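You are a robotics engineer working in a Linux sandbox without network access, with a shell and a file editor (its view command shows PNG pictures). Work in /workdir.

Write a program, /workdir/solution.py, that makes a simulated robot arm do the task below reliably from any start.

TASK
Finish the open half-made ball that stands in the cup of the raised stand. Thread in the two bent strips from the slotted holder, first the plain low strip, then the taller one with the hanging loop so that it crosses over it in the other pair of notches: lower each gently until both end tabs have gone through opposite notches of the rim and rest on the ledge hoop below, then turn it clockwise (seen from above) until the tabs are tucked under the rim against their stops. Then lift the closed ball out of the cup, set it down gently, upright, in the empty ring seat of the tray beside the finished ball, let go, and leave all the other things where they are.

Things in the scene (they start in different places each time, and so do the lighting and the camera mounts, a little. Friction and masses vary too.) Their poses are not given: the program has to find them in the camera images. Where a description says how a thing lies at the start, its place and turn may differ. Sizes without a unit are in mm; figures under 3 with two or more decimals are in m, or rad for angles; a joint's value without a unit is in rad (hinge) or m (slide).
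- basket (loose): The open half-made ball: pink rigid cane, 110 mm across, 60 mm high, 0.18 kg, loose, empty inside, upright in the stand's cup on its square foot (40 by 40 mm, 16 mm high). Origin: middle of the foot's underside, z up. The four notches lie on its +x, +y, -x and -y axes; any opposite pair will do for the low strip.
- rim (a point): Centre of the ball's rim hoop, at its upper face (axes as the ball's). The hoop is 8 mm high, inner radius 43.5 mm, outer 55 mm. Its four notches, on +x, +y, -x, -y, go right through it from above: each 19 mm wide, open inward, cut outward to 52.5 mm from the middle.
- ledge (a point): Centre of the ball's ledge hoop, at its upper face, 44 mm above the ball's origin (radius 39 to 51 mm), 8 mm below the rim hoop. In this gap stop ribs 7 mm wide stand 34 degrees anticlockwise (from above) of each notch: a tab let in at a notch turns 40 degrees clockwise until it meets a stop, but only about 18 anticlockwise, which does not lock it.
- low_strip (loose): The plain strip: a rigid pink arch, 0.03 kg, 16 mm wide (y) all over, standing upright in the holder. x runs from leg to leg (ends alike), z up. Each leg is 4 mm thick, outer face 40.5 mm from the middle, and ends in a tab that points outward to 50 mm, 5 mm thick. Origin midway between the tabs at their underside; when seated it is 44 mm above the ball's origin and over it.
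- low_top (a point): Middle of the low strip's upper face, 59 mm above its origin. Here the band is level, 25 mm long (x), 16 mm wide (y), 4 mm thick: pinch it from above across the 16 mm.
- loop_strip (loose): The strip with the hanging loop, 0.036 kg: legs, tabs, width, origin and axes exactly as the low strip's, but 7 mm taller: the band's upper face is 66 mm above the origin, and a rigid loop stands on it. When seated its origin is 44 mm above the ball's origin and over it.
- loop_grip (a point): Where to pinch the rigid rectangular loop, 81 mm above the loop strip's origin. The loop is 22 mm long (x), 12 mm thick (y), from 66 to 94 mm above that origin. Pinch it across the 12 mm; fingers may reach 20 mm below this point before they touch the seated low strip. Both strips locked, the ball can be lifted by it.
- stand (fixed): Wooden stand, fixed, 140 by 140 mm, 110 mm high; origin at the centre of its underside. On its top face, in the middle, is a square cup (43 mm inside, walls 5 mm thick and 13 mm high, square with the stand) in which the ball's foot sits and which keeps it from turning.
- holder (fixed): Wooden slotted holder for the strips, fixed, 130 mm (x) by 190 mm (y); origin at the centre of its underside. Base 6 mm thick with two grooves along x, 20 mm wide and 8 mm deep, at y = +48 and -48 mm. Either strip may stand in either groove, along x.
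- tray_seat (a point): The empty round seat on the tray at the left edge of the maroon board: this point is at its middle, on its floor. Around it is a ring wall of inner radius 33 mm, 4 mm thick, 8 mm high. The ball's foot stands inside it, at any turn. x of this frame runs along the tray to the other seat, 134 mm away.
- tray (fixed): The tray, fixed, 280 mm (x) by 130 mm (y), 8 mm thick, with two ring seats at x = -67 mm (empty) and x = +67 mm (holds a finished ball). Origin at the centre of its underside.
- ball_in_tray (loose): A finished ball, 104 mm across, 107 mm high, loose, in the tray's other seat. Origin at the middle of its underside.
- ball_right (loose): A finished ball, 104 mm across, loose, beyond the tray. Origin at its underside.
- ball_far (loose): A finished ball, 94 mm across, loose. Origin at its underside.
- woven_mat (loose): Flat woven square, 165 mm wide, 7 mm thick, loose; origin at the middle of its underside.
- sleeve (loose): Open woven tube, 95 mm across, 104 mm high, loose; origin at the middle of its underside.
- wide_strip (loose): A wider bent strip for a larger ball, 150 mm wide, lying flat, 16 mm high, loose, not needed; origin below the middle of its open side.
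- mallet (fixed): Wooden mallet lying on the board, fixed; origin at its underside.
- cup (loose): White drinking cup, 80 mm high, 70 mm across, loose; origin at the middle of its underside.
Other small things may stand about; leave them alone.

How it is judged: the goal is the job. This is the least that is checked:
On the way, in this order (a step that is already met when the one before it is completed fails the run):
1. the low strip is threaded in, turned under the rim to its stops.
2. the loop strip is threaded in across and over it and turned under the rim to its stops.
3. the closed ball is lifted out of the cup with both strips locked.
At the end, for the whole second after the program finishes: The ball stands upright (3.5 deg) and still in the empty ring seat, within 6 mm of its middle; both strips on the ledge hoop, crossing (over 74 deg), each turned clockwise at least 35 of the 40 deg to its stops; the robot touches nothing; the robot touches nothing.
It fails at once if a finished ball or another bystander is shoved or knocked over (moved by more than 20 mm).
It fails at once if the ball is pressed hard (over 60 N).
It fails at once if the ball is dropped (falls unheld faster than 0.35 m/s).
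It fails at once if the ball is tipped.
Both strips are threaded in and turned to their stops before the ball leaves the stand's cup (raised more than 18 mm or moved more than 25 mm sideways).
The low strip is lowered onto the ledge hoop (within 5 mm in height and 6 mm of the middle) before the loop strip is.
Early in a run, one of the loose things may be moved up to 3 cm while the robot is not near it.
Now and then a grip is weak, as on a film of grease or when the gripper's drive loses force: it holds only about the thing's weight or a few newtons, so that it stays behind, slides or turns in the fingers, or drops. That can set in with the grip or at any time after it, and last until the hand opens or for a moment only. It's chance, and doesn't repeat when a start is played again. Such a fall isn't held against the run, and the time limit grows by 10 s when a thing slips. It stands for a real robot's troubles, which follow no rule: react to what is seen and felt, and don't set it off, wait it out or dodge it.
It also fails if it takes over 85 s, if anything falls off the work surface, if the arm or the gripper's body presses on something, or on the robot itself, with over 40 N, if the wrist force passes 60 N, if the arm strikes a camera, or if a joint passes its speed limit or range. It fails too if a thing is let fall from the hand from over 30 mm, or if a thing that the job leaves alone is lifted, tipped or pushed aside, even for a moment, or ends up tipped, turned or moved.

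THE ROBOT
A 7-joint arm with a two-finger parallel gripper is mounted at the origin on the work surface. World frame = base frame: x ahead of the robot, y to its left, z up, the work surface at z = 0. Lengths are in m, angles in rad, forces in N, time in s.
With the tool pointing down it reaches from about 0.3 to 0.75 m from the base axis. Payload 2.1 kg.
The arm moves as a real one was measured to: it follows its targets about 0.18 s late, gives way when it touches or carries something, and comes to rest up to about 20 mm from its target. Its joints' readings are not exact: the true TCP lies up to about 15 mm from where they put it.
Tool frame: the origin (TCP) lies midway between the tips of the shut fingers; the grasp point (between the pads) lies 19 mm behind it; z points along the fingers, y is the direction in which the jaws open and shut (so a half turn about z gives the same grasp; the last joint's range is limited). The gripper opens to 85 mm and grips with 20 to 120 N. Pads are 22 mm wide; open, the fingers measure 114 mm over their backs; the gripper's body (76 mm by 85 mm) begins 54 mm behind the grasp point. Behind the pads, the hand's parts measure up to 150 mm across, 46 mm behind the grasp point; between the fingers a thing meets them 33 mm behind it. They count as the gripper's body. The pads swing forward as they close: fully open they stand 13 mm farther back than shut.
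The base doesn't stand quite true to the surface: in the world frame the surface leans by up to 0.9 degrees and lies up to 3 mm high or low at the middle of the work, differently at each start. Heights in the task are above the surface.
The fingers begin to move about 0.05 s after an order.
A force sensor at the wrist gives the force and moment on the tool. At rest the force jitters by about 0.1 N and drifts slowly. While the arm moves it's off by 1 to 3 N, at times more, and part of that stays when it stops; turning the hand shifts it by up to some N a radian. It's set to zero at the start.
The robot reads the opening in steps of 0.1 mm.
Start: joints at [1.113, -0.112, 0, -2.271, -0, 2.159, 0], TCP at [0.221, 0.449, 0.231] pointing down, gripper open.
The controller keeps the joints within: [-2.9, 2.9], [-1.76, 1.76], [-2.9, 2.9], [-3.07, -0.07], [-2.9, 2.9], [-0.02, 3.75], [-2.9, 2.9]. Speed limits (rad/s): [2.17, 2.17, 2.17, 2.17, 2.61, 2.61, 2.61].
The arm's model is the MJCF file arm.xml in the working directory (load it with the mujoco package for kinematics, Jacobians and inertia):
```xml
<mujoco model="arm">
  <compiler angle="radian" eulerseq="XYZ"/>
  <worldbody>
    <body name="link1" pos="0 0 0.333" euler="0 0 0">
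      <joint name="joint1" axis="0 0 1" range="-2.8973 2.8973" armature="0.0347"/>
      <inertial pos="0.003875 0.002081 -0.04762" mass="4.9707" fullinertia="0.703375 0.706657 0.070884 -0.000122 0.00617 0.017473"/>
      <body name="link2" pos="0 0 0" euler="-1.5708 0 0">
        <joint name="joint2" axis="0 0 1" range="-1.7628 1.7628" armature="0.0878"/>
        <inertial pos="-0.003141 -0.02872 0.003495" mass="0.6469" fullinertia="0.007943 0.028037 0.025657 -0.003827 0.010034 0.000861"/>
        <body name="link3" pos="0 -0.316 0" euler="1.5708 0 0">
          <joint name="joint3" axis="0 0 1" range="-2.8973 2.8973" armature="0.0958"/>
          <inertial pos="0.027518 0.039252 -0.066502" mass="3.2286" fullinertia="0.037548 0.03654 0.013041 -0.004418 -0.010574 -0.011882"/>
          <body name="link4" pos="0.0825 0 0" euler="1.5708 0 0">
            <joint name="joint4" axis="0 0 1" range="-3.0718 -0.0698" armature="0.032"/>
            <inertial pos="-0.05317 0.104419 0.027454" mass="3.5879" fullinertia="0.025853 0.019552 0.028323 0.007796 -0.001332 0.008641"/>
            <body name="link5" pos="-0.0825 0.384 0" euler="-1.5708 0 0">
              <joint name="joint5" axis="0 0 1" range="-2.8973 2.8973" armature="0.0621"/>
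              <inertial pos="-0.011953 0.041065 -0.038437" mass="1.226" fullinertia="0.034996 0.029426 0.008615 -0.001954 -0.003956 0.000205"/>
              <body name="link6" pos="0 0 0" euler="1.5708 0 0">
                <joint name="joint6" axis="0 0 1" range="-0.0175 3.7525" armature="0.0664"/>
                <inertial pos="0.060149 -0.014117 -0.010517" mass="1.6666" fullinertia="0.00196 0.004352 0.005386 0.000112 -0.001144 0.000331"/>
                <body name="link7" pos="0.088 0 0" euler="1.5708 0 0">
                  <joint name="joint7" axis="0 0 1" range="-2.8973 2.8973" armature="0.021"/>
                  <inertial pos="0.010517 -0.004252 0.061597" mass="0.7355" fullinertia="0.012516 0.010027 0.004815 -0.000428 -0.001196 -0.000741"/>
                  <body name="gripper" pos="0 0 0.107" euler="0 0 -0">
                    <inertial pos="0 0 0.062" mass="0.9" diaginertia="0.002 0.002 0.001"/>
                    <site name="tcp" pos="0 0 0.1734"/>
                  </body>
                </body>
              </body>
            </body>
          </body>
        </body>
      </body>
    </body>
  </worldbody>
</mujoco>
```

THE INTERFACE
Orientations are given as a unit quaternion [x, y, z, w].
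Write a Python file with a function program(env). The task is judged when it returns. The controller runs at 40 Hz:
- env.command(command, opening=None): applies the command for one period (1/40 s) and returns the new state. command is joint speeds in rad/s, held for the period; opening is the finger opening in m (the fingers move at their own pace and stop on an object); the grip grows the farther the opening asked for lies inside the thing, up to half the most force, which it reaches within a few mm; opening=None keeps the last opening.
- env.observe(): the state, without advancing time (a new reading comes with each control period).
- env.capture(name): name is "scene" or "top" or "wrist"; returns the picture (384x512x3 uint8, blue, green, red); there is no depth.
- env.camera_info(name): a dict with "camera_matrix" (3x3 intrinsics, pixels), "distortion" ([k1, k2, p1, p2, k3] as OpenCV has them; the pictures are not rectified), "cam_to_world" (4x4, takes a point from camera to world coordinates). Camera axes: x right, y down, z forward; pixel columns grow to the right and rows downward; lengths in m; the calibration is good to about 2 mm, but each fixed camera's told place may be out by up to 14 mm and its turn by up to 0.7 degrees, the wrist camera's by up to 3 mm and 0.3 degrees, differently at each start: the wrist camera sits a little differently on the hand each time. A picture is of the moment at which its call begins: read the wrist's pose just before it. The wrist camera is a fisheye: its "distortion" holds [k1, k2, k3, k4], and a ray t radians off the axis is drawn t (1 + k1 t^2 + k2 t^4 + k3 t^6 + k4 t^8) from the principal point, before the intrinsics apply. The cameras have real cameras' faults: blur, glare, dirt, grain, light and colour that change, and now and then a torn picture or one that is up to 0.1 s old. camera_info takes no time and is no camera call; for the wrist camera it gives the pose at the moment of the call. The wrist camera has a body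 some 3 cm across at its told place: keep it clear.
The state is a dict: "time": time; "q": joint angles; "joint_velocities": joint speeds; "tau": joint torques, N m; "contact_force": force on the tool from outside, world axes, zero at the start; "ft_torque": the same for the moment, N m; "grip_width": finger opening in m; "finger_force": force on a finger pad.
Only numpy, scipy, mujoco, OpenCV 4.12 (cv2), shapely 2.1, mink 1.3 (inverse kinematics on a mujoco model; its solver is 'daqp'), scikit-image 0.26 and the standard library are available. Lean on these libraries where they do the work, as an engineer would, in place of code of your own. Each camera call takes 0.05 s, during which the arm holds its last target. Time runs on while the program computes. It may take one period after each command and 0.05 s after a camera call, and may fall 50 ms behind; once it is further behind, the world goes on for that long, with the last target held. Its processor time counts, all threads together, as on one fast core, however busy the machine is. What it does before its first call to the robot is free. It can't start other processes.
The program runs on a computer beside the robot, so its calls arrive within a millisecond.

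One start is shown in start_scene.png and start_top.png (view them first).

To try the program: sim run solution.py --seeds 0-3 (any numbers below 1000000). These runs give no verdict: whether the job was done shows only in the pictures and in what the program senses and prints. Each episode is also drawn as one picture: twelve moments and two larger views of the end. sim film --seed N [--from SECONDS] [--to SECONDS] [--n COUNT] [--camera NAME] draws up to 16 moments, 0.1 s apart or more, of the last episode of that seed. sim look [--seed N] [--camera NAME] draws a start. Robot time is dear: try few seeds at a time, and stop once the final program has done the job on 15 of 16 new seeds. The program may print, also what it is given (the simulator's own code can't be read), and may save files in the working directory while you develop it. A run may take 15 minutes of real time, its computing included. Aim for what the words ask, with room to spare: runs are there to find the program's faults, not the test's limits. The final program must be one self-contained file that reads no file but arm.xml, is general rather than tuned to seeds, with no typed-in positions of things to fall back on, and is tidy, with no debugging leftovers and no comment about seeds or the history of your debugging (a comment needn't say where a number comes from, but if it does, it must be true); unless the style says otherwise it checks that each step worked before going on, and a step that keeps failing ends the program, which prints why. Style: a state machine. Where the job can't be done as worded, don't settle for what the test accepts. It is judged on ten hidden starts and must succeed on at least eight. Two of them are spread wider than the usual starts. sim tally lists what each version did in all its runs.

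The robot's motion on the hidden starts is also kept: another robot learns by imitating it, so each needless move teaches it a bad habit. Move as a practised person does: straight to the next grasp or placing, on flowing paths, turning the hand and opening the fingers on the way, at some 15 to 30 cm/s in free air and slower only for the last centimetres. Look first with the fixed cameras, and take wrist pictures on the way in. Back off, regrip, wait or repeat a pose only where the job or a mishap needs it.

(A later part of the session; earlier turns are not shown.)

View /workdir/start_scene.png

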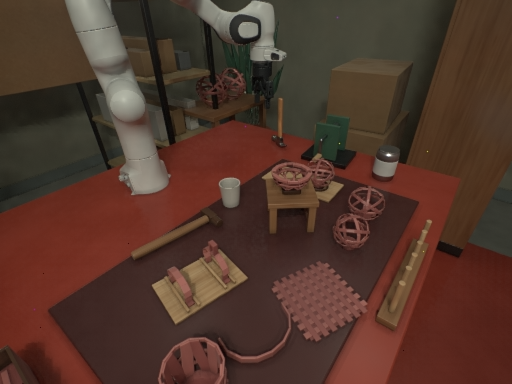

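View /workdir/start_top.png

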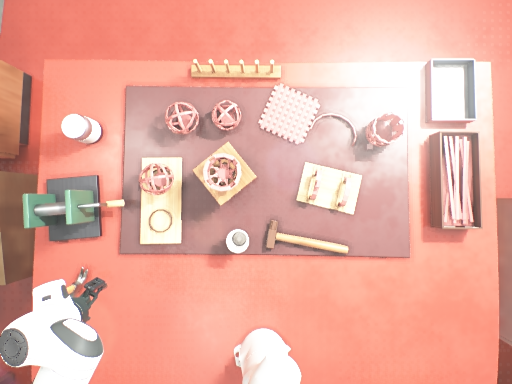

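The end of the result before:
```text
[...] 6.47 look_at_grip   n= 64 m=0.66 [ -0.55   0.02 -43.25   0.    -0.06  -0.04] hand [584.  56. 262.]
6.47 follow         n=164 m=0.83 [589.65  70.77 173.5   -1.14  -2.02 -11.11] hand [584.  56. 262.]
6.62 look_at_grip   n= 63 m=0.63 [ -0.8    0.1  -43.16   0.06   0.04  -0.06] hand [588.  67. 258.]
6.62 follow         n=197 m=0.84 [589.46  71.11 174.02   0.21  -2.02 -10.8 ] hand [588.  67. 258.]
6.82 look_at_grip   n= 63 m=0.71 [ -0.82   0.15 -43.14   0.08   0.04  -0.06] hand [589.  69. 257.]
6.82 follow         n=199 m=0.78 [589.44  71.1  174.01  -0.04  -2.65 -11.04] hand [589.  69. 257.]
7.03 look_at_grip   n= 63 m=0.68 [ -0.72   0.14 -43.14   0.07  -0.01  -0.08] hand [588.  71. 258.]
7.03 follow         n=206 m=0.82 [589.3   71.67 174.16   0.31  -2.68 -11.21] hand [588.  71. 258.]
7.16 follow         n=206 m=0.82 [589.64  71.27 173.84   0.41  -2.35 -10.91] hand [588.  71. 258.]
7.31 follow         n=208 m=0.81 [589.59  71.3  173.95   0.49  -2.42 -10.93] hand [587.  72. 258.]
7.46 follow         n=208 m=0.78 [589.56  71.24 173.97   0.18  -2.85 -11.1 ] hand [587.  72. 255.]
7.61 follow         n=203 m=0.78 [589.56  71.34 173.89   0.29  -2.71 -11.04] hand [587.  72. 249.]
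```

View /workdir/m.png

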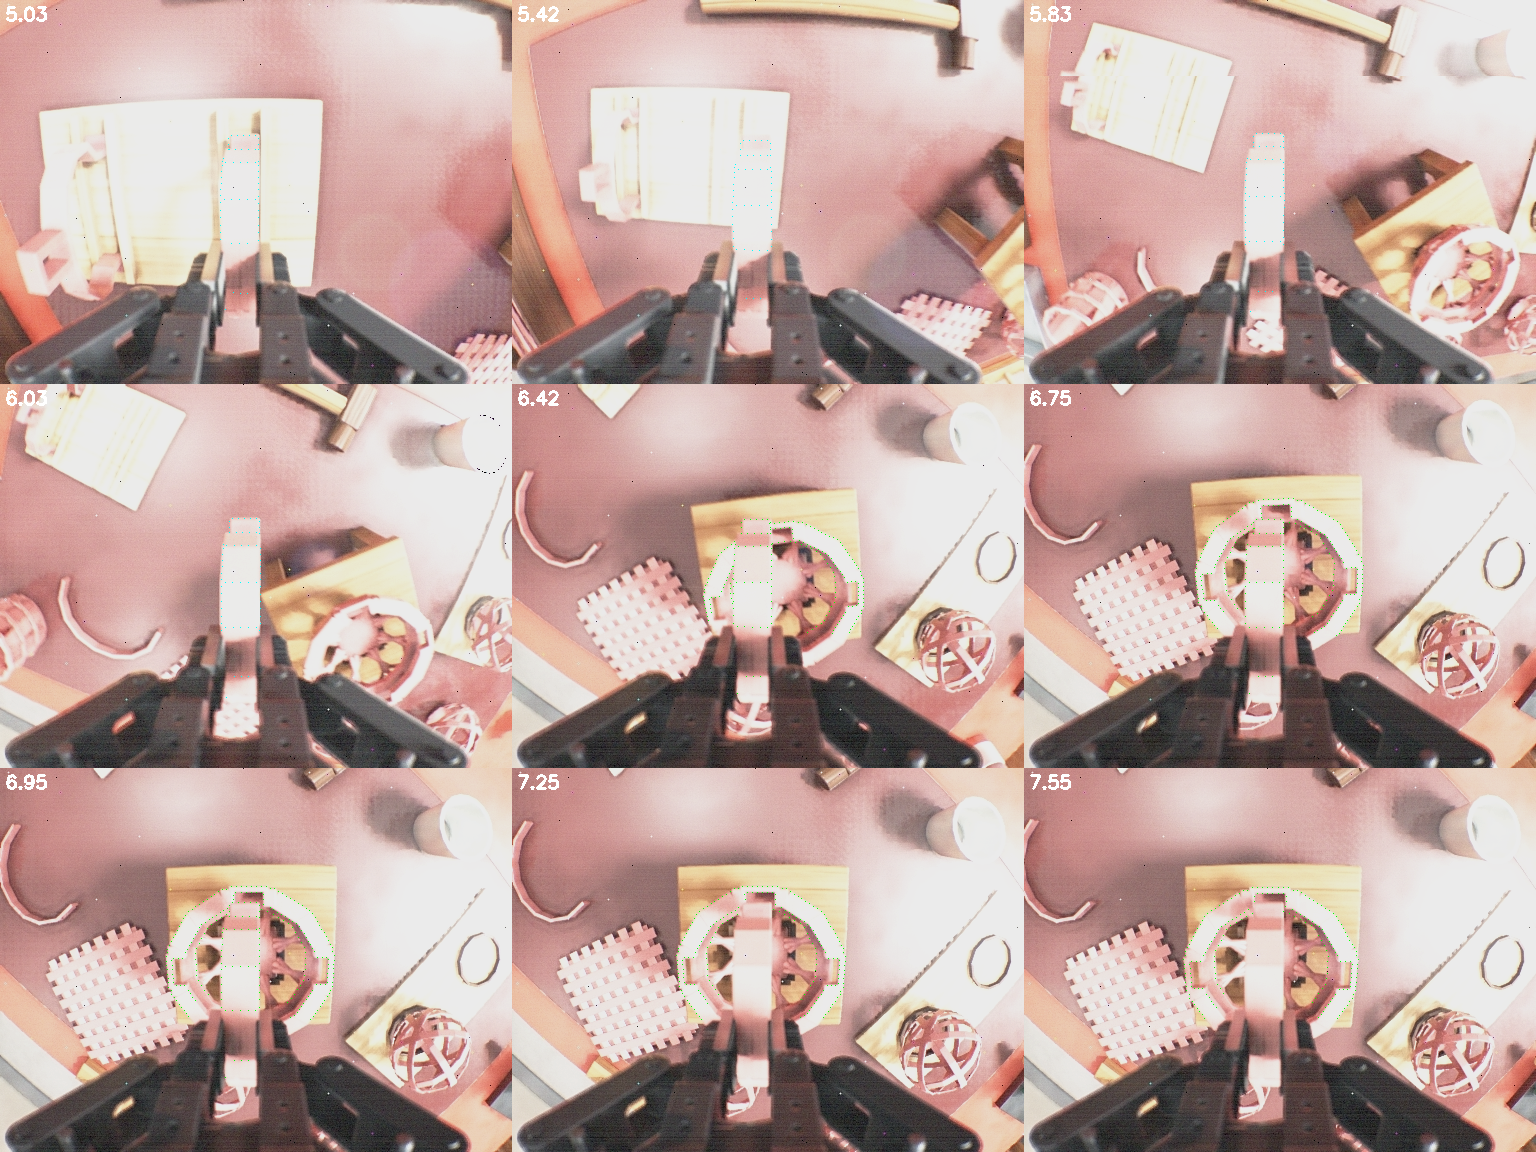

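```bash
cd /workdir; python - <<'E'
s=open('solution.py').read()
def rep(a,b):
    global s
    assert s.count(a)==1,a
    s=s.replace(a,b)
a=s.index('def hand_shape');b=s.index('@dataclass')
s=s[:a]+'''def hand_shape(opening):
    """What the fingers and their links hide."""
    w = opening / MM / 2
    finger = box(w - 1, -1, w + 9, 40)
    links = shapely.Polygon([(w + 1, 38), (w + 9, 30), (w + 26, 36), (64 + w / 4, 76), (64, 95), (0, 95), (0, 72),
                             (w + 1, 72)])
    return Shape([Prism(part.union(affinity.scale(part, -1, 1, origin=(0, 0))), -half, half, YZ_PLANE, 50)
                  for part, half in ((finger, 12), (links, 15))])


'''+s[b:]
a=s.index('BALL_BULK = ');b=s.index('def program');bulk=s[a:b].rstrip()+'\n';s=s[:a]+s[b:]
rep('STAND = Shape([Prism(rect(140, 140), -12, 0, step=6)], lambda x, y, z: z > -0.1)\n',bulk)
rep("the stand's on its top, ","")
rep('''    def search(self, edges, starts, shifts, most=80):
        """Best match among the poses `starts`, each moved by all `shifts` along its own axes."""''','''    def search(self, edges, starts, shifts, most=80, toll=0.0):
        """Best match among the poses `starts`, each moved by all `shifts` (at `toll` per m) along its own axes."""''')
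rep("wanted.ravel() / len(edges)\n","wanted.ravel() / len(edges)\n                scores -= toll * np.linalg.norm(batch, axis=1)\n")
rep('''        return T, float(np.mean(trust * (abs(offset - J @ dx) < 1)))
''','''        return T, float(np.mean(trust * (abs(offset - J @ dx) < 1)))

    def hunt(self, shape, starts, shifts, spread, others=()):
        """A wide search; its best few matches are refined, and the best of those is given."""
        found = [self.search(self.visible(shape, T, others), [T], shifts, most=60) for T in starts]
        found.sort(key=lambda match: -match[1])
        return max((self.fit(self.visible(shape, T, others), T, spread, (5, 4, 3, 2)) for T, _ in found[:6]),
                   key=lambda match: match[1])
''')
a=s.index('        self.fits.append((to_coords');b=s.index('        x, speeds, eyes')
s=s[:a]+'        self.fits.append((to_coords(T, yaw_of(self.pose) if not self.fits else self.fits[0][0][5]), speed, eye))\n'+s[b:]
a=s.index('    def yaw(self, T)');b=s.index('# ---------------------------------------------------------------- arm')
s=s[:a].rstrip()+'\n\n\n'+s[b:]
rep('''    def step(self, pause=0.0):''','''    def brake(self):
        """Replace a quick motion by the tail of a stroke that has the same speed now."""
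        here = self.path(self.time)
        step = 0.4 * (self.path(self.time + DT) - here) / DT
        self.base, self.strokes = here - step / 2, [(step, self.time - 0.3, 0.6)]

    def step(self, pause=0.0):''')
rep('''        self.forces = self.forces[-11:] + [self.wrench()]
''','''        self.forces = self.forces[-11:] + [self.wrench()]
        self.guard()
''')
rep("        self.yielding = False\n        self.forces","        self.yielding = False\n        self.guard = lambda: None\n        self.forces")
a=s.index('# ---------------------------------------------------------------- the job')
s=s[:a]+'''# ---------------------------------------------------------------- the job

class Mishap(Exception):
    """A step did not work. `remedy` is the state that deals with it; without one the job ends."""

    def __init__(self, why, remedy=None):
        super().__init__(why)
        self.remedy = remedy


class Job:
    """The state machine. Each state is a method that checks its result and returns the next state.

    survey -> fetch -> grasp -> carry -> thread -> lock -> let_go (low strip)
           -> fetch -> grasp -> carry -> thread -> lock -> move_ball -> set_down -> withdraw (loop strip)
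    After a mishap: put_back, find_strip, find_in_ball or find_ball, and from there on with grasp.
    """

    SPEED = 0.23
    TURN_RATE = 0.85
    TRIES = 4
    # How well a pose is known before a fit: shifts along, and turns about, the thing's own axes.
    FREE = [0.01, 0.01, 0.01, 0.03, 0.03, 0.1]
    STANDING = [0.004, 0.002, 0.0005, 0.003, 0.003, 0.03]
    GRIPPED = [0.002, 0.002, 0.0005, 0.004, 0.004, 0.004]
    SLID = [0.003, 0.001, 0.003, 0.004, 0.05, 0.004]

    def __init__(self, env):
        self.plans = {"tray": Plan([(rect(280, 130, 67), TRAY_FLOOR), (hoop(30, 39), 0.012)], 2 * np.pi),
                      "ball": Plan([(rect(140, 140), STAND_HEIGHT), (hoop(42, 55), 0.170)], np.pi / 2),
                      "holder": Plan([(rect(130, 190), GROOVE_FLOOR)], np.pi)}
        self.low = Strip("low strip", LOW_STRIP, top=0.059, tips=0.043, width=0.016)
        self.loop = Strip("loop strip", LOOP_STRIP, top=0.094, tips=0.070, width=0.012)
        model = mujoco.MjModel.from_xml_path("arm.xml")
        self.env, self.arm = env, Arm(env, model)
        self.arm.guard = self.feel_grip
        self.strip = self.low        # the strip in work
        self.layout = {}             # rough poses from the top camera
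        self.holder = self.ball = self.tray = None      # tracks in the world
        self.slot = None             # track of the strip on the holder
        self.grip = self.hanging = None                 # tracks of the strip and of the ball in the hand
        self.grasped = None          # where the strip sat in the hand when it was taken
        self.standing = None         # pose of the strip that the fingers are about to close on
        self.after_grasp = None      # the state that follows that grasp
        self.if_lost = None          # the state to go to if the fingers turn out empty
        self.slipped = False         # the grip has given way since the fingers closed
        self.notch = 0.0             # yaw of the notches in use, in the ball's frame
        self.locked = []             # (strip, yaw in the ball's frame)
        self.evidence = 0.0          # positive if the low strip stands in the holder's +y groove
        self.mount = np.eye(4)       # correction of the wrist camera's place on the hand
        self.pad_offsets = []
        self.mishaps = Counter()

    def run(self):
        arm, state = self.arm, self.survey
        while state:
            self.say(f"{state.__name__} ({self.strip.name})")
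            try:
                state = state()
            except Mishap as mishap:
                self.say(f"mishap: {mishap}")
                self.mishaps[str(mishap)] += 1
                arm.brake()
                arm.yielding = False
                state = mishap.remedy if self.mishaps[str(mishap)] < self.TRIES else None
                if not state:
                    self.if_lost = None
                    arm.run(0.4)
                    return self.say(f"giving up: {mishap}")
        self.say("done")

    def say(self, text):
        print(f"{self.arm.state['time']:5.1f} s  {text}")

    # ---- sensing

    def feel_grip(self):
        """Runs every period while something should be in the fingers."""
        if not self.if_lost:
            return
        self.slipped |= self.arm.state["finger_force"] < FIRM_GRIP
        if self.arm.state["grip_width"] < self.strip.width - 0.005:
            remedy, self.if_lost = self.if_lost, None
            raise Mishap(f"the {self.strip.name} has slipped out of the fingers", remedy)

    def fixed_view(self, name):
        picture = self.env.capture(name)
        self.arm.observe()
        return View(picture, self.env.camera_info(name), fisheye=False)

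    def wrist_view(self):
        """A wrist picture taken in passing, with the hand's pose and speed at that moment."""
        arm = self.arm
        arm.step(pause=0.05)
        info, hand = self.env.camera_info("wrist"), arm.hand()
        speed = arm.speed_at(hand[:3, 3])
        picture = self.env.capture("wrist")
        arm.observe()
        view = View(picture, info, fisheye=True, tick=arm.keep_up)
        view.camera = hand @ self.mount @ inv(hand) @ view.camera
        view.hand, view.speed = hand, speed
        view.fingers = (OPEN_HAND if arm.state["grip_width"] > 0.025 else SHUT_HAND, hand)
        return view

    def follow(self, view, track, shape, others, reach):
        """Fit a standing thing; `reach` is how far off the guess may be if it has not been seen yet."""
        T = track.pose
        edges = view.visible(shape, T, others)
        if len(edges) < (0.22 if track.fits else 0.38) * len(shape.edges):
            return None
        if track.fits:
            lag = np.outer(np.linspace(0, 0.1, 9), view.speed @ T[:3, :3])
            shifts = grid(*[span(0.004, 0.002)] * 2, [0])[:, None] + lag
            T, _ = view.search(edges, [T], shifts.reshape(-1, 3), toll=2.0)
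        else:
            T, _ = view.search(edges, [T], grid(*[span(reach, 0.003)] * 2, span(reach / 3, 0.008)), most=50)
            T, _ = view.search(edges, [T @ turned(a) for a in span(8 * DEG, 2 * DEG)],
                               grid(*[span(0.003, 0.0015)] * 2, span(0.006, 0.003)))
            edges = view.visible(shape, T, others)
        T, match = view.fit(edges, T, self.FREE, (5, 4, 3, 2))
        if match < (0.5 if track.fits else 0.58):
            return None
        track.add(T, view.speed, view.hand[:3, 3])
        return T

    def look_at_pads(self, view):
        """Correct the wrist camera's sideways place by where it sees the open pads."""
        edges = view.visible(PADS, view.hand)
        T, _ = view.search(edges, [view.hand], grid(span(0.006, 0.001), span(0.004, 0.0005), [0]))
        T, match = view.fit(edges, T, [0.003, 0.003, 0.001, 1e-4, 1e-4, 1e-4])
        if match > 0.5:
            self.pad_offsets.append(self.mount[1, 3] - (inv(view.hand) @ T)[1, 3])
            self.mount = pose((0, np.median(self.pad_offsets), 0))

    @staticmethod
    def match_groove(view, strip, start, others):
        edges = view.visible(strip.shape, start, others)
        return view.search(edges, [start], grid(span(0.036, 0.001), span(0.001, 0.001), [0]), most=200, toll=2.0)

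    def weigh_grooves(self, view, holder, others):
        """Gather evidence for which strip stands in which groove."""
        grooves = [pose((0, y, GROOVE_FLOOR)) for y in (GROOVE_Y, -GROOVE_Y)]
        for sign, groove in zip((1, -1), grooves):
            low, loop = (self.match_groove(view, s, holder @ groove, others)[1] for s in (self.low, self.loop))
            self.evidence += sign * (low - loop)
        self.low.home, self.loop.home = grooves if self.evidence > 0 else grooves[::-1]

    def look_at_holder(self, view):
        holder = self.follow(view, self.holder, HOLDER, [view.fingers], 0.045)
        if holder is None:
            return
        others = [view.fingers, (HOLDER, holder)]
        if self.grasped is None and len(self.holder.fits) <= 3:
            before = self.evidence
            self.weigh_grooves(view, holder, others)
            if before * self.evidence <= 0:
                self.slot = Track(self.low.home)
        T, _ = self.match_groove(view, self.strip, holder @ self.strip.home, others)
        T, match = view.fit(view.visible(self.strip.shape, T, others), T, self.STANDING)
        if match > 0.3:
            self.slot.add(inv(holder) @ T, eye=view.hand[:3, 3])

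    def look_at_grip(self, view):
        """Fit the strip in the fingers, and notice if it has slid or swung there."""
        start = view.hand @ self.grasped
        edges = view.visible(self.strip.shape, start, [view.fingers])
        T, score = view.search(edges, [start], grid(span(0.003, 0.0005), span(0.002, 0.0005), [0]), toll=10.0)
        T, match = view.fit(edges, T, self.GRIPPED)

        pivot = view.hand @ raised(0.014)
        swung = [pivot @ pose(r=(0, a, 0)) @ inv(pivot) @ T for a in span(24 * DEG, 4 * DEG)]
        moved, moved_score = view.search(edges, swung, grid(span(0.004, 0.001), [0], np.arange(-0.016, 0.005, 0.004)))
        if moved_score > score + 0.05:
            moved, moved_match = view.fit(view.visible(self.strip.shape, moved, [view.fingers]), moved, self.SLID)
            if moved_match > max(match + 0.15, 0.5):
                self.grasped = inv(view.hand) @ moved
                self.grip, self.slipped = Track(self.grasped), True
                T, match = moved, moved_match
        if match > 0.35:
            self.grip.add(inv(view.hand) @ T)

    def in_ball(self, ball):
        return [(strip.shape, ball @ turned(yaw)) for strip, yaw in self.locked]

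    def look_at_ball(self, view):
        held = [(self.strip.shape, view.hand @ self.grip.pose)] if self.if_lost else []
        return self.follow(view, self.ball, BALL, [view.fingers, *held, *self.in_ball(self.ball.pose)], 0.024)

    def guess(self, name, source, track):
        """A start for one thing, from the top camera's layout and the wrist camera's view of another."""
        x, seen = to_coords(self.layout[name]), to_coords(track.pose)
        x[:3] += seen[:3] - self.layout[source][:3, 3]
        x[3:5] = seen[3:5]
        return Track(from_coords(x))

    # ---- moving

    def stroke_time(self, distance, turn=0.0):
        return max(0.3 + distance / self.SPEED, 0.2 + abs(turn) / self.TURN_RATE, 0.5)

    def hop(self, goal, height, clear_up, clear_down):
        """Up to `height`, across and down to `goal` in one arc; the last `clear_*` at either end are vertical."""
        arm = self.arm
        step = arm.step_to(goal)
        up = max(height - arm.goal()[2], step[2], 0.0)
        down = up - step[2]
        step[2] = 0
        up_time, down_time = self.stroke_time(up), self.stroke_time(down)
        across_time = self.stroke_time(np.linalg.norm(step[:3]), step[5])

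        def share(clear, whole):
            u = np.linspace(0, 1, 41)
            return np.interp(clear, [whole * ease(k) for k in u], u) if clear > 0 and whole > 0 else 0.0

        wait = share(clear_up, up) * up_time
        drop = max(wait + across_time - (1 - share(clear_down, down)) * down_time, up_time - 0.2 if up else 0.0)
        lift = from_coords(arm.goal())[:3, 2] * up
        sink = goal[:3, 2] * down
        arm.stroke(np.r_[lift, 0, 0, 0], up_time)
        arm.stroke(np.r_[-sink, 0, 0, 0], down_time, drop)
        arm.stroke(arm.step_to(goal), across_time, wait)

    def watch(self, look, aim, until, pause=0.125):
        """Take pictures and steer to `aim()` until the planned motion is `until` seconds from its end."""
        arm = self.arm
        end = arm.time + arm.time_left() - until
        while True:
            next_picture = arm.time + 0.075 + pause
            look(self.wrist_view())
            arm.steer(aim())
            arm.run(min(next_picture, end) - arm.time)
            if arm.time >= end - 0.04:
                return

    def close_in(self, look, aim, ready, missing, pause=0.125):
        """Watch the way in, and go on looking for a moment if `ready()` is not yet true at its end."""
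        arm = self.arm
        self.watch(look, aim, 0.3, pause)
        end = arm.time + 1.5
        while not ready() or np.linalg.norm((arm.goal() - arm.coords())[:2]) > 0.012:
            if arm.time > end:
                raise missing
            self.watch(look, aim, np.inf)

    def lower(self, depth, speed, force):
        """Go down at most `depth`, slowly, and stop at the first touch. Tells whether there was one."""
        arm = self.arm
        arm.rise(-depth, 1.5 * depth / speed)
        while arm.time_left() > 0:
            arm.step()
            if arm.felt(2)[2] - np.median([f[2] for f in arm.forces]) > force:
                arm.halt()
                return True
        return False

    def open_fingers(self):
        self.if_lost = None
        self.arm.opening = OPENING
        self.arm.run(0.15)

    def facing(self, T):
        """A strip's pose, or the same strip turned end for end, whichever suits the wrist."""
        bearing, yaw = np.arctan2(T[1, 3], T[0, 3]), self.arm.goal()[5]

        def cost(U):
            new = yaw + wrap(yaw_of(U) - yaw)
            return abs(new - yaw) + 100 * (abs(bearing - new) > WRIST_RANGE + 0.2)
        return min((T, T @ turned(np.pi)), key=cost)

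    def stand_clearance(self):
        """How far to go straight up or down at the holder so as to keep clear of the stand."""
        gap = np.linalg.norm((self.holder.pose @ self.slot.pose - self.ball.pose)[:2, 3])
        return np.interp(gap, [0.16, 0.28], [0.11, 0.025])

    def ball_top(self):
        """Height of the ball's highest point above its ledge."""
        return self.low.top if self.locked else RIM_HEIGHT

    def over_notch(self, height):
        return self.ball.pose @ turned(self.notch) @ raised(height) @ inv(self.grip.pose)

    def choose_notch(self):
        """The notch, as a yaw in the ball's frame, that needs the least turning of the hand in all."""
        ball, holder = yaw_of(self.ball.pose), yaw_of(self.holder.pose)
        bearing = np.arctan2(self.ball.pose[1, 3], self.ball.pose[0, 3])

        def cost(notch, and_back):
            yaw = holder + wrap(ball + notch - holder)
            in_range = abs(bearing - yaw + LOCK_TURN / 2) < WRIST_RANGE - LOCK_TURN / 2
            return abs(yaw - holder) + and_back * abs(yaw - LOCK_TURN - holder) + 100 * (not in_range)

        def crossing(notch):
            return min((notch + np.pi / 2, notch - np.pi / 2), key=lambda a: cost(a, False))

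        if self.locked:
            return crossing(self.locked[0][1] + LOCK_TURN)
        return min(np.arange(4) * np.pi / 2, key=lambda a: cost(a, True) + cost(crossing(a), False))

    # ---- states of the job

    def survey(self):
        """Find the tray, stand and holder from above, and tell the strips apart from the side."""
        top = self.fixed_view("top")
        tray, tray_score = self.plans["tray"].find(top)
        taken = [apply(tray, np.array([x, 0, 0])) for x in (0, 0.067, 0.134)]
        stand, stand_score = self.plans["ball"].find(top, taken)
        holder, holder_score = self.plans["holder"].find(top, taken + [stand[:3, 3]])
        if min(tray_score, stand_score, holder_score) < 0.25:
            raise Mishap("the top camera does not show the tray, stand and holder", self.survey)
        self.layout = {"tray": tray @ raised(TRAY_FLOOR), "ball": stand @ raised(STAND_HEIGHT + LEDGE_HEIGHT),
                       "holder": holder}
        self.holder, self.ball = (Track(self.layout[name] @ raised(READING_LIFT)) for name in ("holder", "ball"))

        scene = self.fixed_view("scene")
        edges = scene.visible(HOLDER, holder)
        seen, _ = scene.search(edges, [holder @ turned(a) for a in span(3 * DEG, 3 * DEG)],
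                               grid(*[span(0.051, 0.003)] * 2, [0]), most=50)
        seen, _ = scene.fit(edges, seen, self.FREE)
        self.weigh_grooves(scene, seen, [(HOLDER, seen)])
        return self.fetch

    def fetch(self):
        """Bring the open fingers round the strip on the holder."""
        arm, strip = self.arm, self.strip
        self.slot = Track(strip.home)
        del self.holder.fits[:-1]

        def above(height):
            return lambda: self.holder.pose @ self.slot.pose @ raised(height)

        def look(view):
            if len(self.pad_offsets) < 5 and abs(arm.state["grip_width"] - OPENING) < MM:
                self.look_at_pads(view)
            self.look_at_holder(view)

        hover = above(strip.top + 0.03)
        arm.opening = OPENING
        far = np.linalg.norm(arm.step_to(hover())[:2]) > 0.08
        self.hop(hover(), far * (self.ball.pose[2, 3] + self.ball_top() + 0.03), far * 0.018 * bool(self.locked),
                 far * (self.stand_clearance() - 0.04))
        arm.run(0.4)
        self.close_in(look, hover, lambda: len(self.slot.fits) >= 2,
                      Mishap(f"the {strip.name} is not seen in its place", self.find_strip), 0.2)
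        arm.rise(strip.tips - strip.top - 0.03, 0.75)
        self.watch(look, above(strip.tips), 0.35)
        arm.run(arm.time_left() - 0.1)
        self.standing, self.after_grasp = self.holder.pose @ self.slot.pose, self.carry
        return self.grasp

    def grasp(self):
        """Close the fingers on the strip and check the grip."""
        arm, strip = self.arm, self.strip
        arm.opening = strip.width - 0.008
        end = arm.time + 0.6
        while arm.time < end and arm.state["finger_force"] < FIRM_GRIP:
            arm.step()
        arm.run(0.075)
        # The pads centre the strip and square it with themselves; they leave its pitch as it was.
        self.grasped = from_coords(to_coords(inv(arm.hand()) @ self.standing) * [1, 0, 1, 0, 1, 0])
        self.grip, self.slipped = Track(self.grasped), False
        if abs(arm.state["grip_width"] - strip.width + 0.001) > 0.003:
            raise Mishap(f"the fingers missed the {strip.name}", self.after_loss)
        if arm.state["finger_force"] < FIRM_GRIP:
            self.open_fingers()
            raise Mishap(f"the grip on the {strip.name} is weak", self.grasp)
        self.if_lost = self.after_loss
        return self.after_grasp

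    def carry(self):
        """Take the strip over the ball and line it up with the notches."""
        arm = self.arm
        if not self.ball.fits:
            self.ball = self.guess("ball", "holder", self.holder)
        del self.ball.fits[:-1]
        self.notch = self.choose_notch()
        start = arm.goal()

        def aim():
            return self.over_notch(HOVER)

        def look(view):
            self.look_at_grip(view)
            if self.slipped and np.linalg.norm((arm.coords() - start)[:2]) < np.linalg.norm(
                    (arm.coords() - arm.goal())[:2]) - 0.05:
                raise Mishap(f"the {self.strip.name} has shifted in the fingers", self.put_back)
            self.look_at_ball(view)

        if np.linalg.norm(arm.step_to(aim())[:2]) > 0.05:
            self.hop(aim(), self.over_notch(max(self.ball_top() + 0.015, HOVER + 0.01))[2, 3],
                     self.stand_clearance(), self.ball_top() - HOVER)
        else:
            self.hop(aim(), 0.0, 0.012, 0.0)
        arm.run(0.3)
        self.close_in(look, aim, lambda: len(self.ball.fits) >= 3, Mishap("the ball is not seen on the stand"))
        return self.thread

    def thread(self):
        """Lower the tabs through the notches onto the ledge."""
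        arm = self.arm
        mouth = RIM_HEIGHT + 0.006

        def look(view):
            self.look_at_grip(view)
            self.look_at_ball(view)

        arm.rise(mouth - HOVER, 0.8)
        self.watch(look, lambda: self.over_notch(mouth), 0.35, 0.075)
        touched = self.lower(mouth + 0.006, 0.025, 1.8)
        if not touched:
            raise Mishap(f"the {self.strip.name} did not press on the ledge", self.find_in_ball)
        if (inv(self.ball.pose) @ arm.hand() @ self.grip.pose)[2, 3] > 0.009:
            why = f"the {self.strip.name} caught on the rim"
            raise Mishap(why, self.put_back if self.mishaps[why] == 1 else self.carry)
        if self.slipped:
            raise Mishap(f"the grip on the {self.strip.name} has given way", self.find_in_ball)
        return self.lock

    def lock(self):
        """Turn the strip clockwise until its stops are felt, and check the turn in a picture."""
        arm, strip = self.arm, self.strip
        arm.rise(0.001, 0.25)
        start = from_coords(arm.goal()) @ self.grip.pose
        quick = max(LOCK_TURN - 5 * DEG - wrap(self.notch - yaw_of(inv(self.ball.pose) @ start), np.pi), 0.0)
        quick_time = 0.4 + quick / 1.1
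        rest = arm.felt()
        arm.yielding = True
        arm.stroke(arm.step_to(start @ turned(-quick) @ inv(self.grip.pose)), quick_time, 0.05)
        arm.stroke(arm.step_to(start @ turned(-quick - 17 * DEG) @ inv(self.grip.pose)), 2.3, quick_time - 0.55)
        stopped = False
        while arm.time_left() > 0 and not stopped:
            arm.step()
            stopped = arm.felt(2)[5] - rest[5] > STOP_TORQUE
        arm.halt()
        arm.base[5] += 0.4 * DEG
        arm.yielding = False

        self.ball.fits.clear()
        view = self.wrist_view()
        self.look_at_ball(view)
        turn = wrap(self.notch - yaw_of(inv(self.ball.pose) @ view.hand @ self.grip.pose), np.pi)
        self.say(f"turned {turn / DEG:.1f} deg")
        if not stopped or self.slipped or turn < LOCKED:
            raise Mishap(f"the {strip.name} was not felt to reach its stops", self.find_in_ball)
        return self.lock_done()

    def lock_done(self):
        if self.strip is self.low:
            self.locked = [(self.low, self.notch - LOCK_TURN)]
            return self.let_go
        self.locked = [self.locked[0], (self.loop, self.notch - LOCK_TURN)]
        return self.move_ball

    def let_go(self):
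        self.open_fingers()
        self.strip = self.loop
        return self.fetch

    def move_ball(self):
        """Lift the ball by its loop and bring it over the empty seat."""
        arm = self.arm
        self.tray = self.tray or self.guess("tray", "ball", self.ball)
        del self.tray.fits[:-1]
        x = to_coords(inv(arm.hand()) @ self.ball.pose)
        x[2:5] = to_coords(self.grip.pose)[2:5] - [TAB_PLAY, 0, 0]
        self.hanging = Track(from_coords(x))
        yaw = x[5] + max(arm.goal()[5], np.arctan2(self.tray.pose[1, 3], self.tray.pose[0, 3]) - WRIST_RANGE)

        def aim():
            seat = to_coords(self.tray.pose @ raised(LEDGE_HEIGHT + 0.025))
            return from_coords(np.r_[seat[:5], yaw]) @ inv(self.hanging.pose)

        def look(view):
            ball = view.hand @ self.hanging.pose
            others = [view.fingers, *self.in_ball(ball)]
            edges = view.visible(BALL, ball, others)
            T, match = view.fit(edges, ball, [0.003, 0.003, 0.003, 0.01, 0.01, 0.03])
            if match < 0.55:
                T, _ = view.search(edges, [ball], grid(*[span(0.009, 0.0015)] * 2, np.arange(-0.024, 0.005, 0.003)))
                T, match = view.fit(edges, T, [0.003, 0.003, 0.003, 0.05, 0.05, 0.05], (6, 4, 3, 2))
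            if match > 0.55:
                if np.linalg.norm((T - ball)[:3, 3]) > 0.003:
                    self.hanging.fits.clear()
                self.hanging.add(inv(view.hand) @ T)
            self.follow(view, self.tray, TRAY, others + [(BALL_BULK, ball)], 0.021)

        near = np.linalg.norm(arm.step_to(aim())[:2]) < 0.04
        over_cup = self.tray.pose[2, 3] - TRAY_FLOOR + STAND_HEIGHT + LEDGE_HEIGHT + 0.036 - x[2]
        self.hop(aim(), 0.0 if near else over_cup, max(over_cup - arm.goal()[2] - 0.02, 0.015), 0.0 if near else 0.075)
        arm.run(0.4)
        self.close_in(look, aim, lambda: self.tray.fits, Mishap("the empty seat is not seen"))
        return self.set_down

    def set_down(self):
        """Lower the ball until the seat takes its weight."""
        touched = self.lower(0.040, 0.032, 1.6)
        foot = (inv(self.tray.pose) @ self.arm.hand() @ self.hanging.pose)[2, 3] - LEDGE_HEIGHT
        if touched and foot > 0.012:
            self.ball = Track(self.arm.hand() @ self.hanging.pose)
            raise Mishap("the ball met something above the seat", self.move_ball)
        if touched:
            self.arm.rise(-TAB_PLAY, 0.3)
            self.arm.run(0.3)
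        return self.withdraw

    def withdraw(self):
        """Let go, lift the hand clear and check the finished ball in a picture."""
        arm = self.arm
        self.ball = Track(self.tray.pose @ raised(LEDGE_HEIGHT) @ turned(
            yaw_of(inv(self.tray.pose) @ arm.hand() @ self.hanging.pose)))
        self.open_fingers()
        arm.rise(0.06, 0.65)
        arm.run(arm.time_left())
        for _ in range(3):
            view = self.wrist_view()
            self.follow(view, self.tray, TRAY, [view.fingers, (BALL_BULK, self.ball.pose)], 0.01)
            if self.look_at_ball(view) is not None:
                foot = inv(self.tray.pose) @ self.ball.pose @ raised(-LEDGE_HEIGHT)
                off, lean = np.linalg.norm(foot[:2, 3]), np.linalg.norm(to_coords(foot)[3:5])
                self.say(f"the ball is {off / MM:.1f} mm from the seat's middle and leans {lean / DEG:.1f} deg")
                if off < 0.006 and lean < 5 * DEG:
                    return None
        raise Mishap("the ball does not stand in the seat", self.find_ball)

    # ---- states after a mishap

    def after_loss(self):
        """Decide where to look for what is no longer in the fingers."""
        self.open_fingers()
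        if len(self.locked) == 2:
            return self.find_ball
        here = self.arm.hand()
        if np.linalg.norm((here - self.ball.pose)[:2, 3]) < 0.06:
            return self.find_in_ball
        return self.find_strip

    def put_back(self):
        """Stand the strip on the holder again, which levels it for a fresh grip."""
        arm = self.arm
        place = self.holder.pose @ self.slot.pose @ raised(0.03) @ inv(self.grip.pose)
        far = np.linalg.norm(arm.step_to(place)[:2]) > 0.1
        height = self.over_notch(self.ball_top() + 0.015)[2, 3]
        self.hop(place, far * height, far * (height - arm.goal()[2]), self.stand_clearance())
        arm.run(arm.time_left() - 0.2)
        self.lower(0.045, 0.035, 1.8)
        self.open_fingers()
        return self.fetch

    def view_from(self, T):
        """Move the open hand to T by way of a rise, and take a picture there."""
        self.open_fingers()
        self.hop(T, 0.0, 0.02, 0.0)
        self.arm.run(self.arm.time_left())
        return self.wrist_view()

    def reach_for(self, strip_pose, then):
        """Come down round a standing strip that has just been seen from above."""
        self.standing, self.after_grasp = self.facing(strip_pose), then
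        self.hop(self.standing @ raised(self.strip.tips), 0.0, 0.0, self.strip.top - self.strip.tips + 0.005)
        self.arm.run(self.arm.time_left())
        return self.grasp

    def find_in_ball(self):
        """Let go over the ball, see how the strip lies in it and take it anew."""
        strip, x = self.strip, self.arm.goal()
        x[:3] = apply(self.ball.pose, np.array([0, 0, strip.top + RIM_HEIGHT + 0.012]))
        view = self.view_from(from_coords(x))
        self.ball.fits.clear()
        self.look_at_ball(view)
        ball = self.ball.pose
        others = [view.fingers, (BALL, ball), *self.in_ball(ball)[:strip is self.loop]]
        starts = [ball @ turned(self.notch - a) @ raised(z)
                  for a in np.arange(-18, 46, 3) * DEG for z in (0, RIM_HEIGHT)]
        T, match = view.hunt(strip.shape, starts, grid(*[span(0.004, 0.001)] * 2, [0]), self.STANDING, others)
        if match < 0.38:
            return self.find_strip
        seen = to_coords(inv(ball) @ T)
        turn = wrap(self.notch - seen[5], np.pi)
        self.say(f"the {strip.name} stands {seen[2] / MM:.0f} mm above the ledge, turned {turn / DEG:.1f} deg")
        if seen[2] > RIM_HEIGHT / 2:
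            return self.reach_for(T, self.carry)
        if turn > LOCKED + DEG and strip is self.low:
            return self.lock_done()
        return self.reach_for(T, self.lock)

    def find_strip(self):
        """Look for the strip standing on or about the holder."""
        strip = self.strip
        view = self.view_from(self.holder.pose @ strip.home @ raised(strip.top + 0.05))
        self.follow(view, self.holder, HOLDER, [view.fingers], 0.045)
        holder = self.holder.pose
        others = [view.fingers, (HOLDER, holder)]
        T, _ = self.match_groove(view, strip, holder @ strip.home, others)
        T, match = view.fit(view.visible(strip.shape, T, others), T, self.STANDING)
        if match < 0.42:
            starts = [holder @ strip.home @ raised(z) @ turned(a)
                      for a in span(40 * DEG, 5 * DEG) for z in (0, 0.008)]
            T, match = view.hunt(strip.shape, starts, grid(*[span(0.04, 0.002)] * 2, [0]), self.FREE, others)
        if match < 0.42:
            raise Mishap(f"the {strip.name} is not found standing")
        strip.home = inv(holder) @ T
        self.slot = Track(strip.home)
        return self.reach_for(T, self.carry)

    def find_ball(self):
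        """Look for the closed ball below the hand, and take it by its loop again."""
        x = self.arm.goal()
        below = from_coords(x) @ self.hanging.pose
        x[2] += 0.02
        view = self.view_from(from_coords(x))
        board = self.tray.pose[2, 3] - TRAY_FLOOR + LEDGE_HEIGHT
        level = to_coords(below)
        starts = [from_coords(np.r_[level[:2], board + z, to_coords(self.tray.pose)[3:5], level[5] + a])
                  for z in (0, TRAY_FLOOR, STAND_HEIGHT, STAND_HEIGHT + 0.013) for a in span(45 * DEG, 7.5 * DEG)
                  if board + z < level[2] + 0.01]
        ball, match = view.hunt(BALL, starts, grid(*[span(0.06, 0.003)] * 2, [0]), self.FREE, [view.fingers])
        if match < 0.45:
            raise Mishap("the ball is not found upright")
        self.ball = Track(ball)
        starts = [ball @ turned(self.notch - a) for a in np.arange(0, 46, 3) * DEG]
        T, match = view.hunt(self.loop.shape, starts, grid(*[span(0.003, 0.001)] * 2, [0]), self.STANDING,
                             [view.fingers, (BALL, ball)])
        if match < 0.35:
            raise Mishap("the ball's loop is not found")
        in_cup = ball[2, 3] > board + STAND_HEIGHT - 0.006
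        return self.reach_for(T, self.lock if in_cup else self.move_ball)


def program(env):
    cv2.setNumThreads(1)
    Job(env).run()
'''
rep("from dataclasses","from collections import Counter\nfrom dataclasses")
rep("    groove: float = 0.0\n","    home: np.ndarray = None      # its place in the holder's frame\n")
rep("TAB_PLAY = 0.003\n","""TRAY_FLOOR = 0.008
TAB_PLAY = 0.003
HOVER = RIM_HEIGHT + 0.025       # height of the tabs above the ledge while they are lined up
READING_LIFT = 0.015     # things appear about this much too high in the frame of the joint readings
FIRM_GRIP = 15.0
STOP_TORQUE = 0.18
LOCKED = 39 * DEG
""")
open('solution.py','w').write(s)
E
cat > dev/occ.py <<'E'
import sys;sys.path.insert(0,'.')
from solution import *
import pickle
R=pickle.load(open('data/run_0.pkl','rb'))
class E:
    def observe(s):return R['steps'][0][0]
A=Arm(E(),mujoco.MjModel.from_xml_path('arm.xml'));out=[]
for k,S in((5,OPEN_HAND),(-8,SHUT_HAND)):
    n,st,info,im=R['pics'][k];v=View(im,info,True);H=A.forward(st['q']);im=im.copy()
    P=apply(H,grid(span(.4,.004),span(.4,.004),[-.1]));h=np.zeros(len(P),bool)
    for p in S.prisms:h|=p.hides(H,P,v.camera[:3,3])
    for u in np.rint(v.project(P[h])).astype(int):
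        if 0<=u[0]<512 and 0<=u[1]<384: im[u[1],u[0]]=(0,255,0)
    out.append(cv2.resize(im[190:],None,fx=2.5,fy=2.5))
cv2.imwrite('m.png',np.vstack(out))
E
python dev/occ.py
```

View /workdir/m.png

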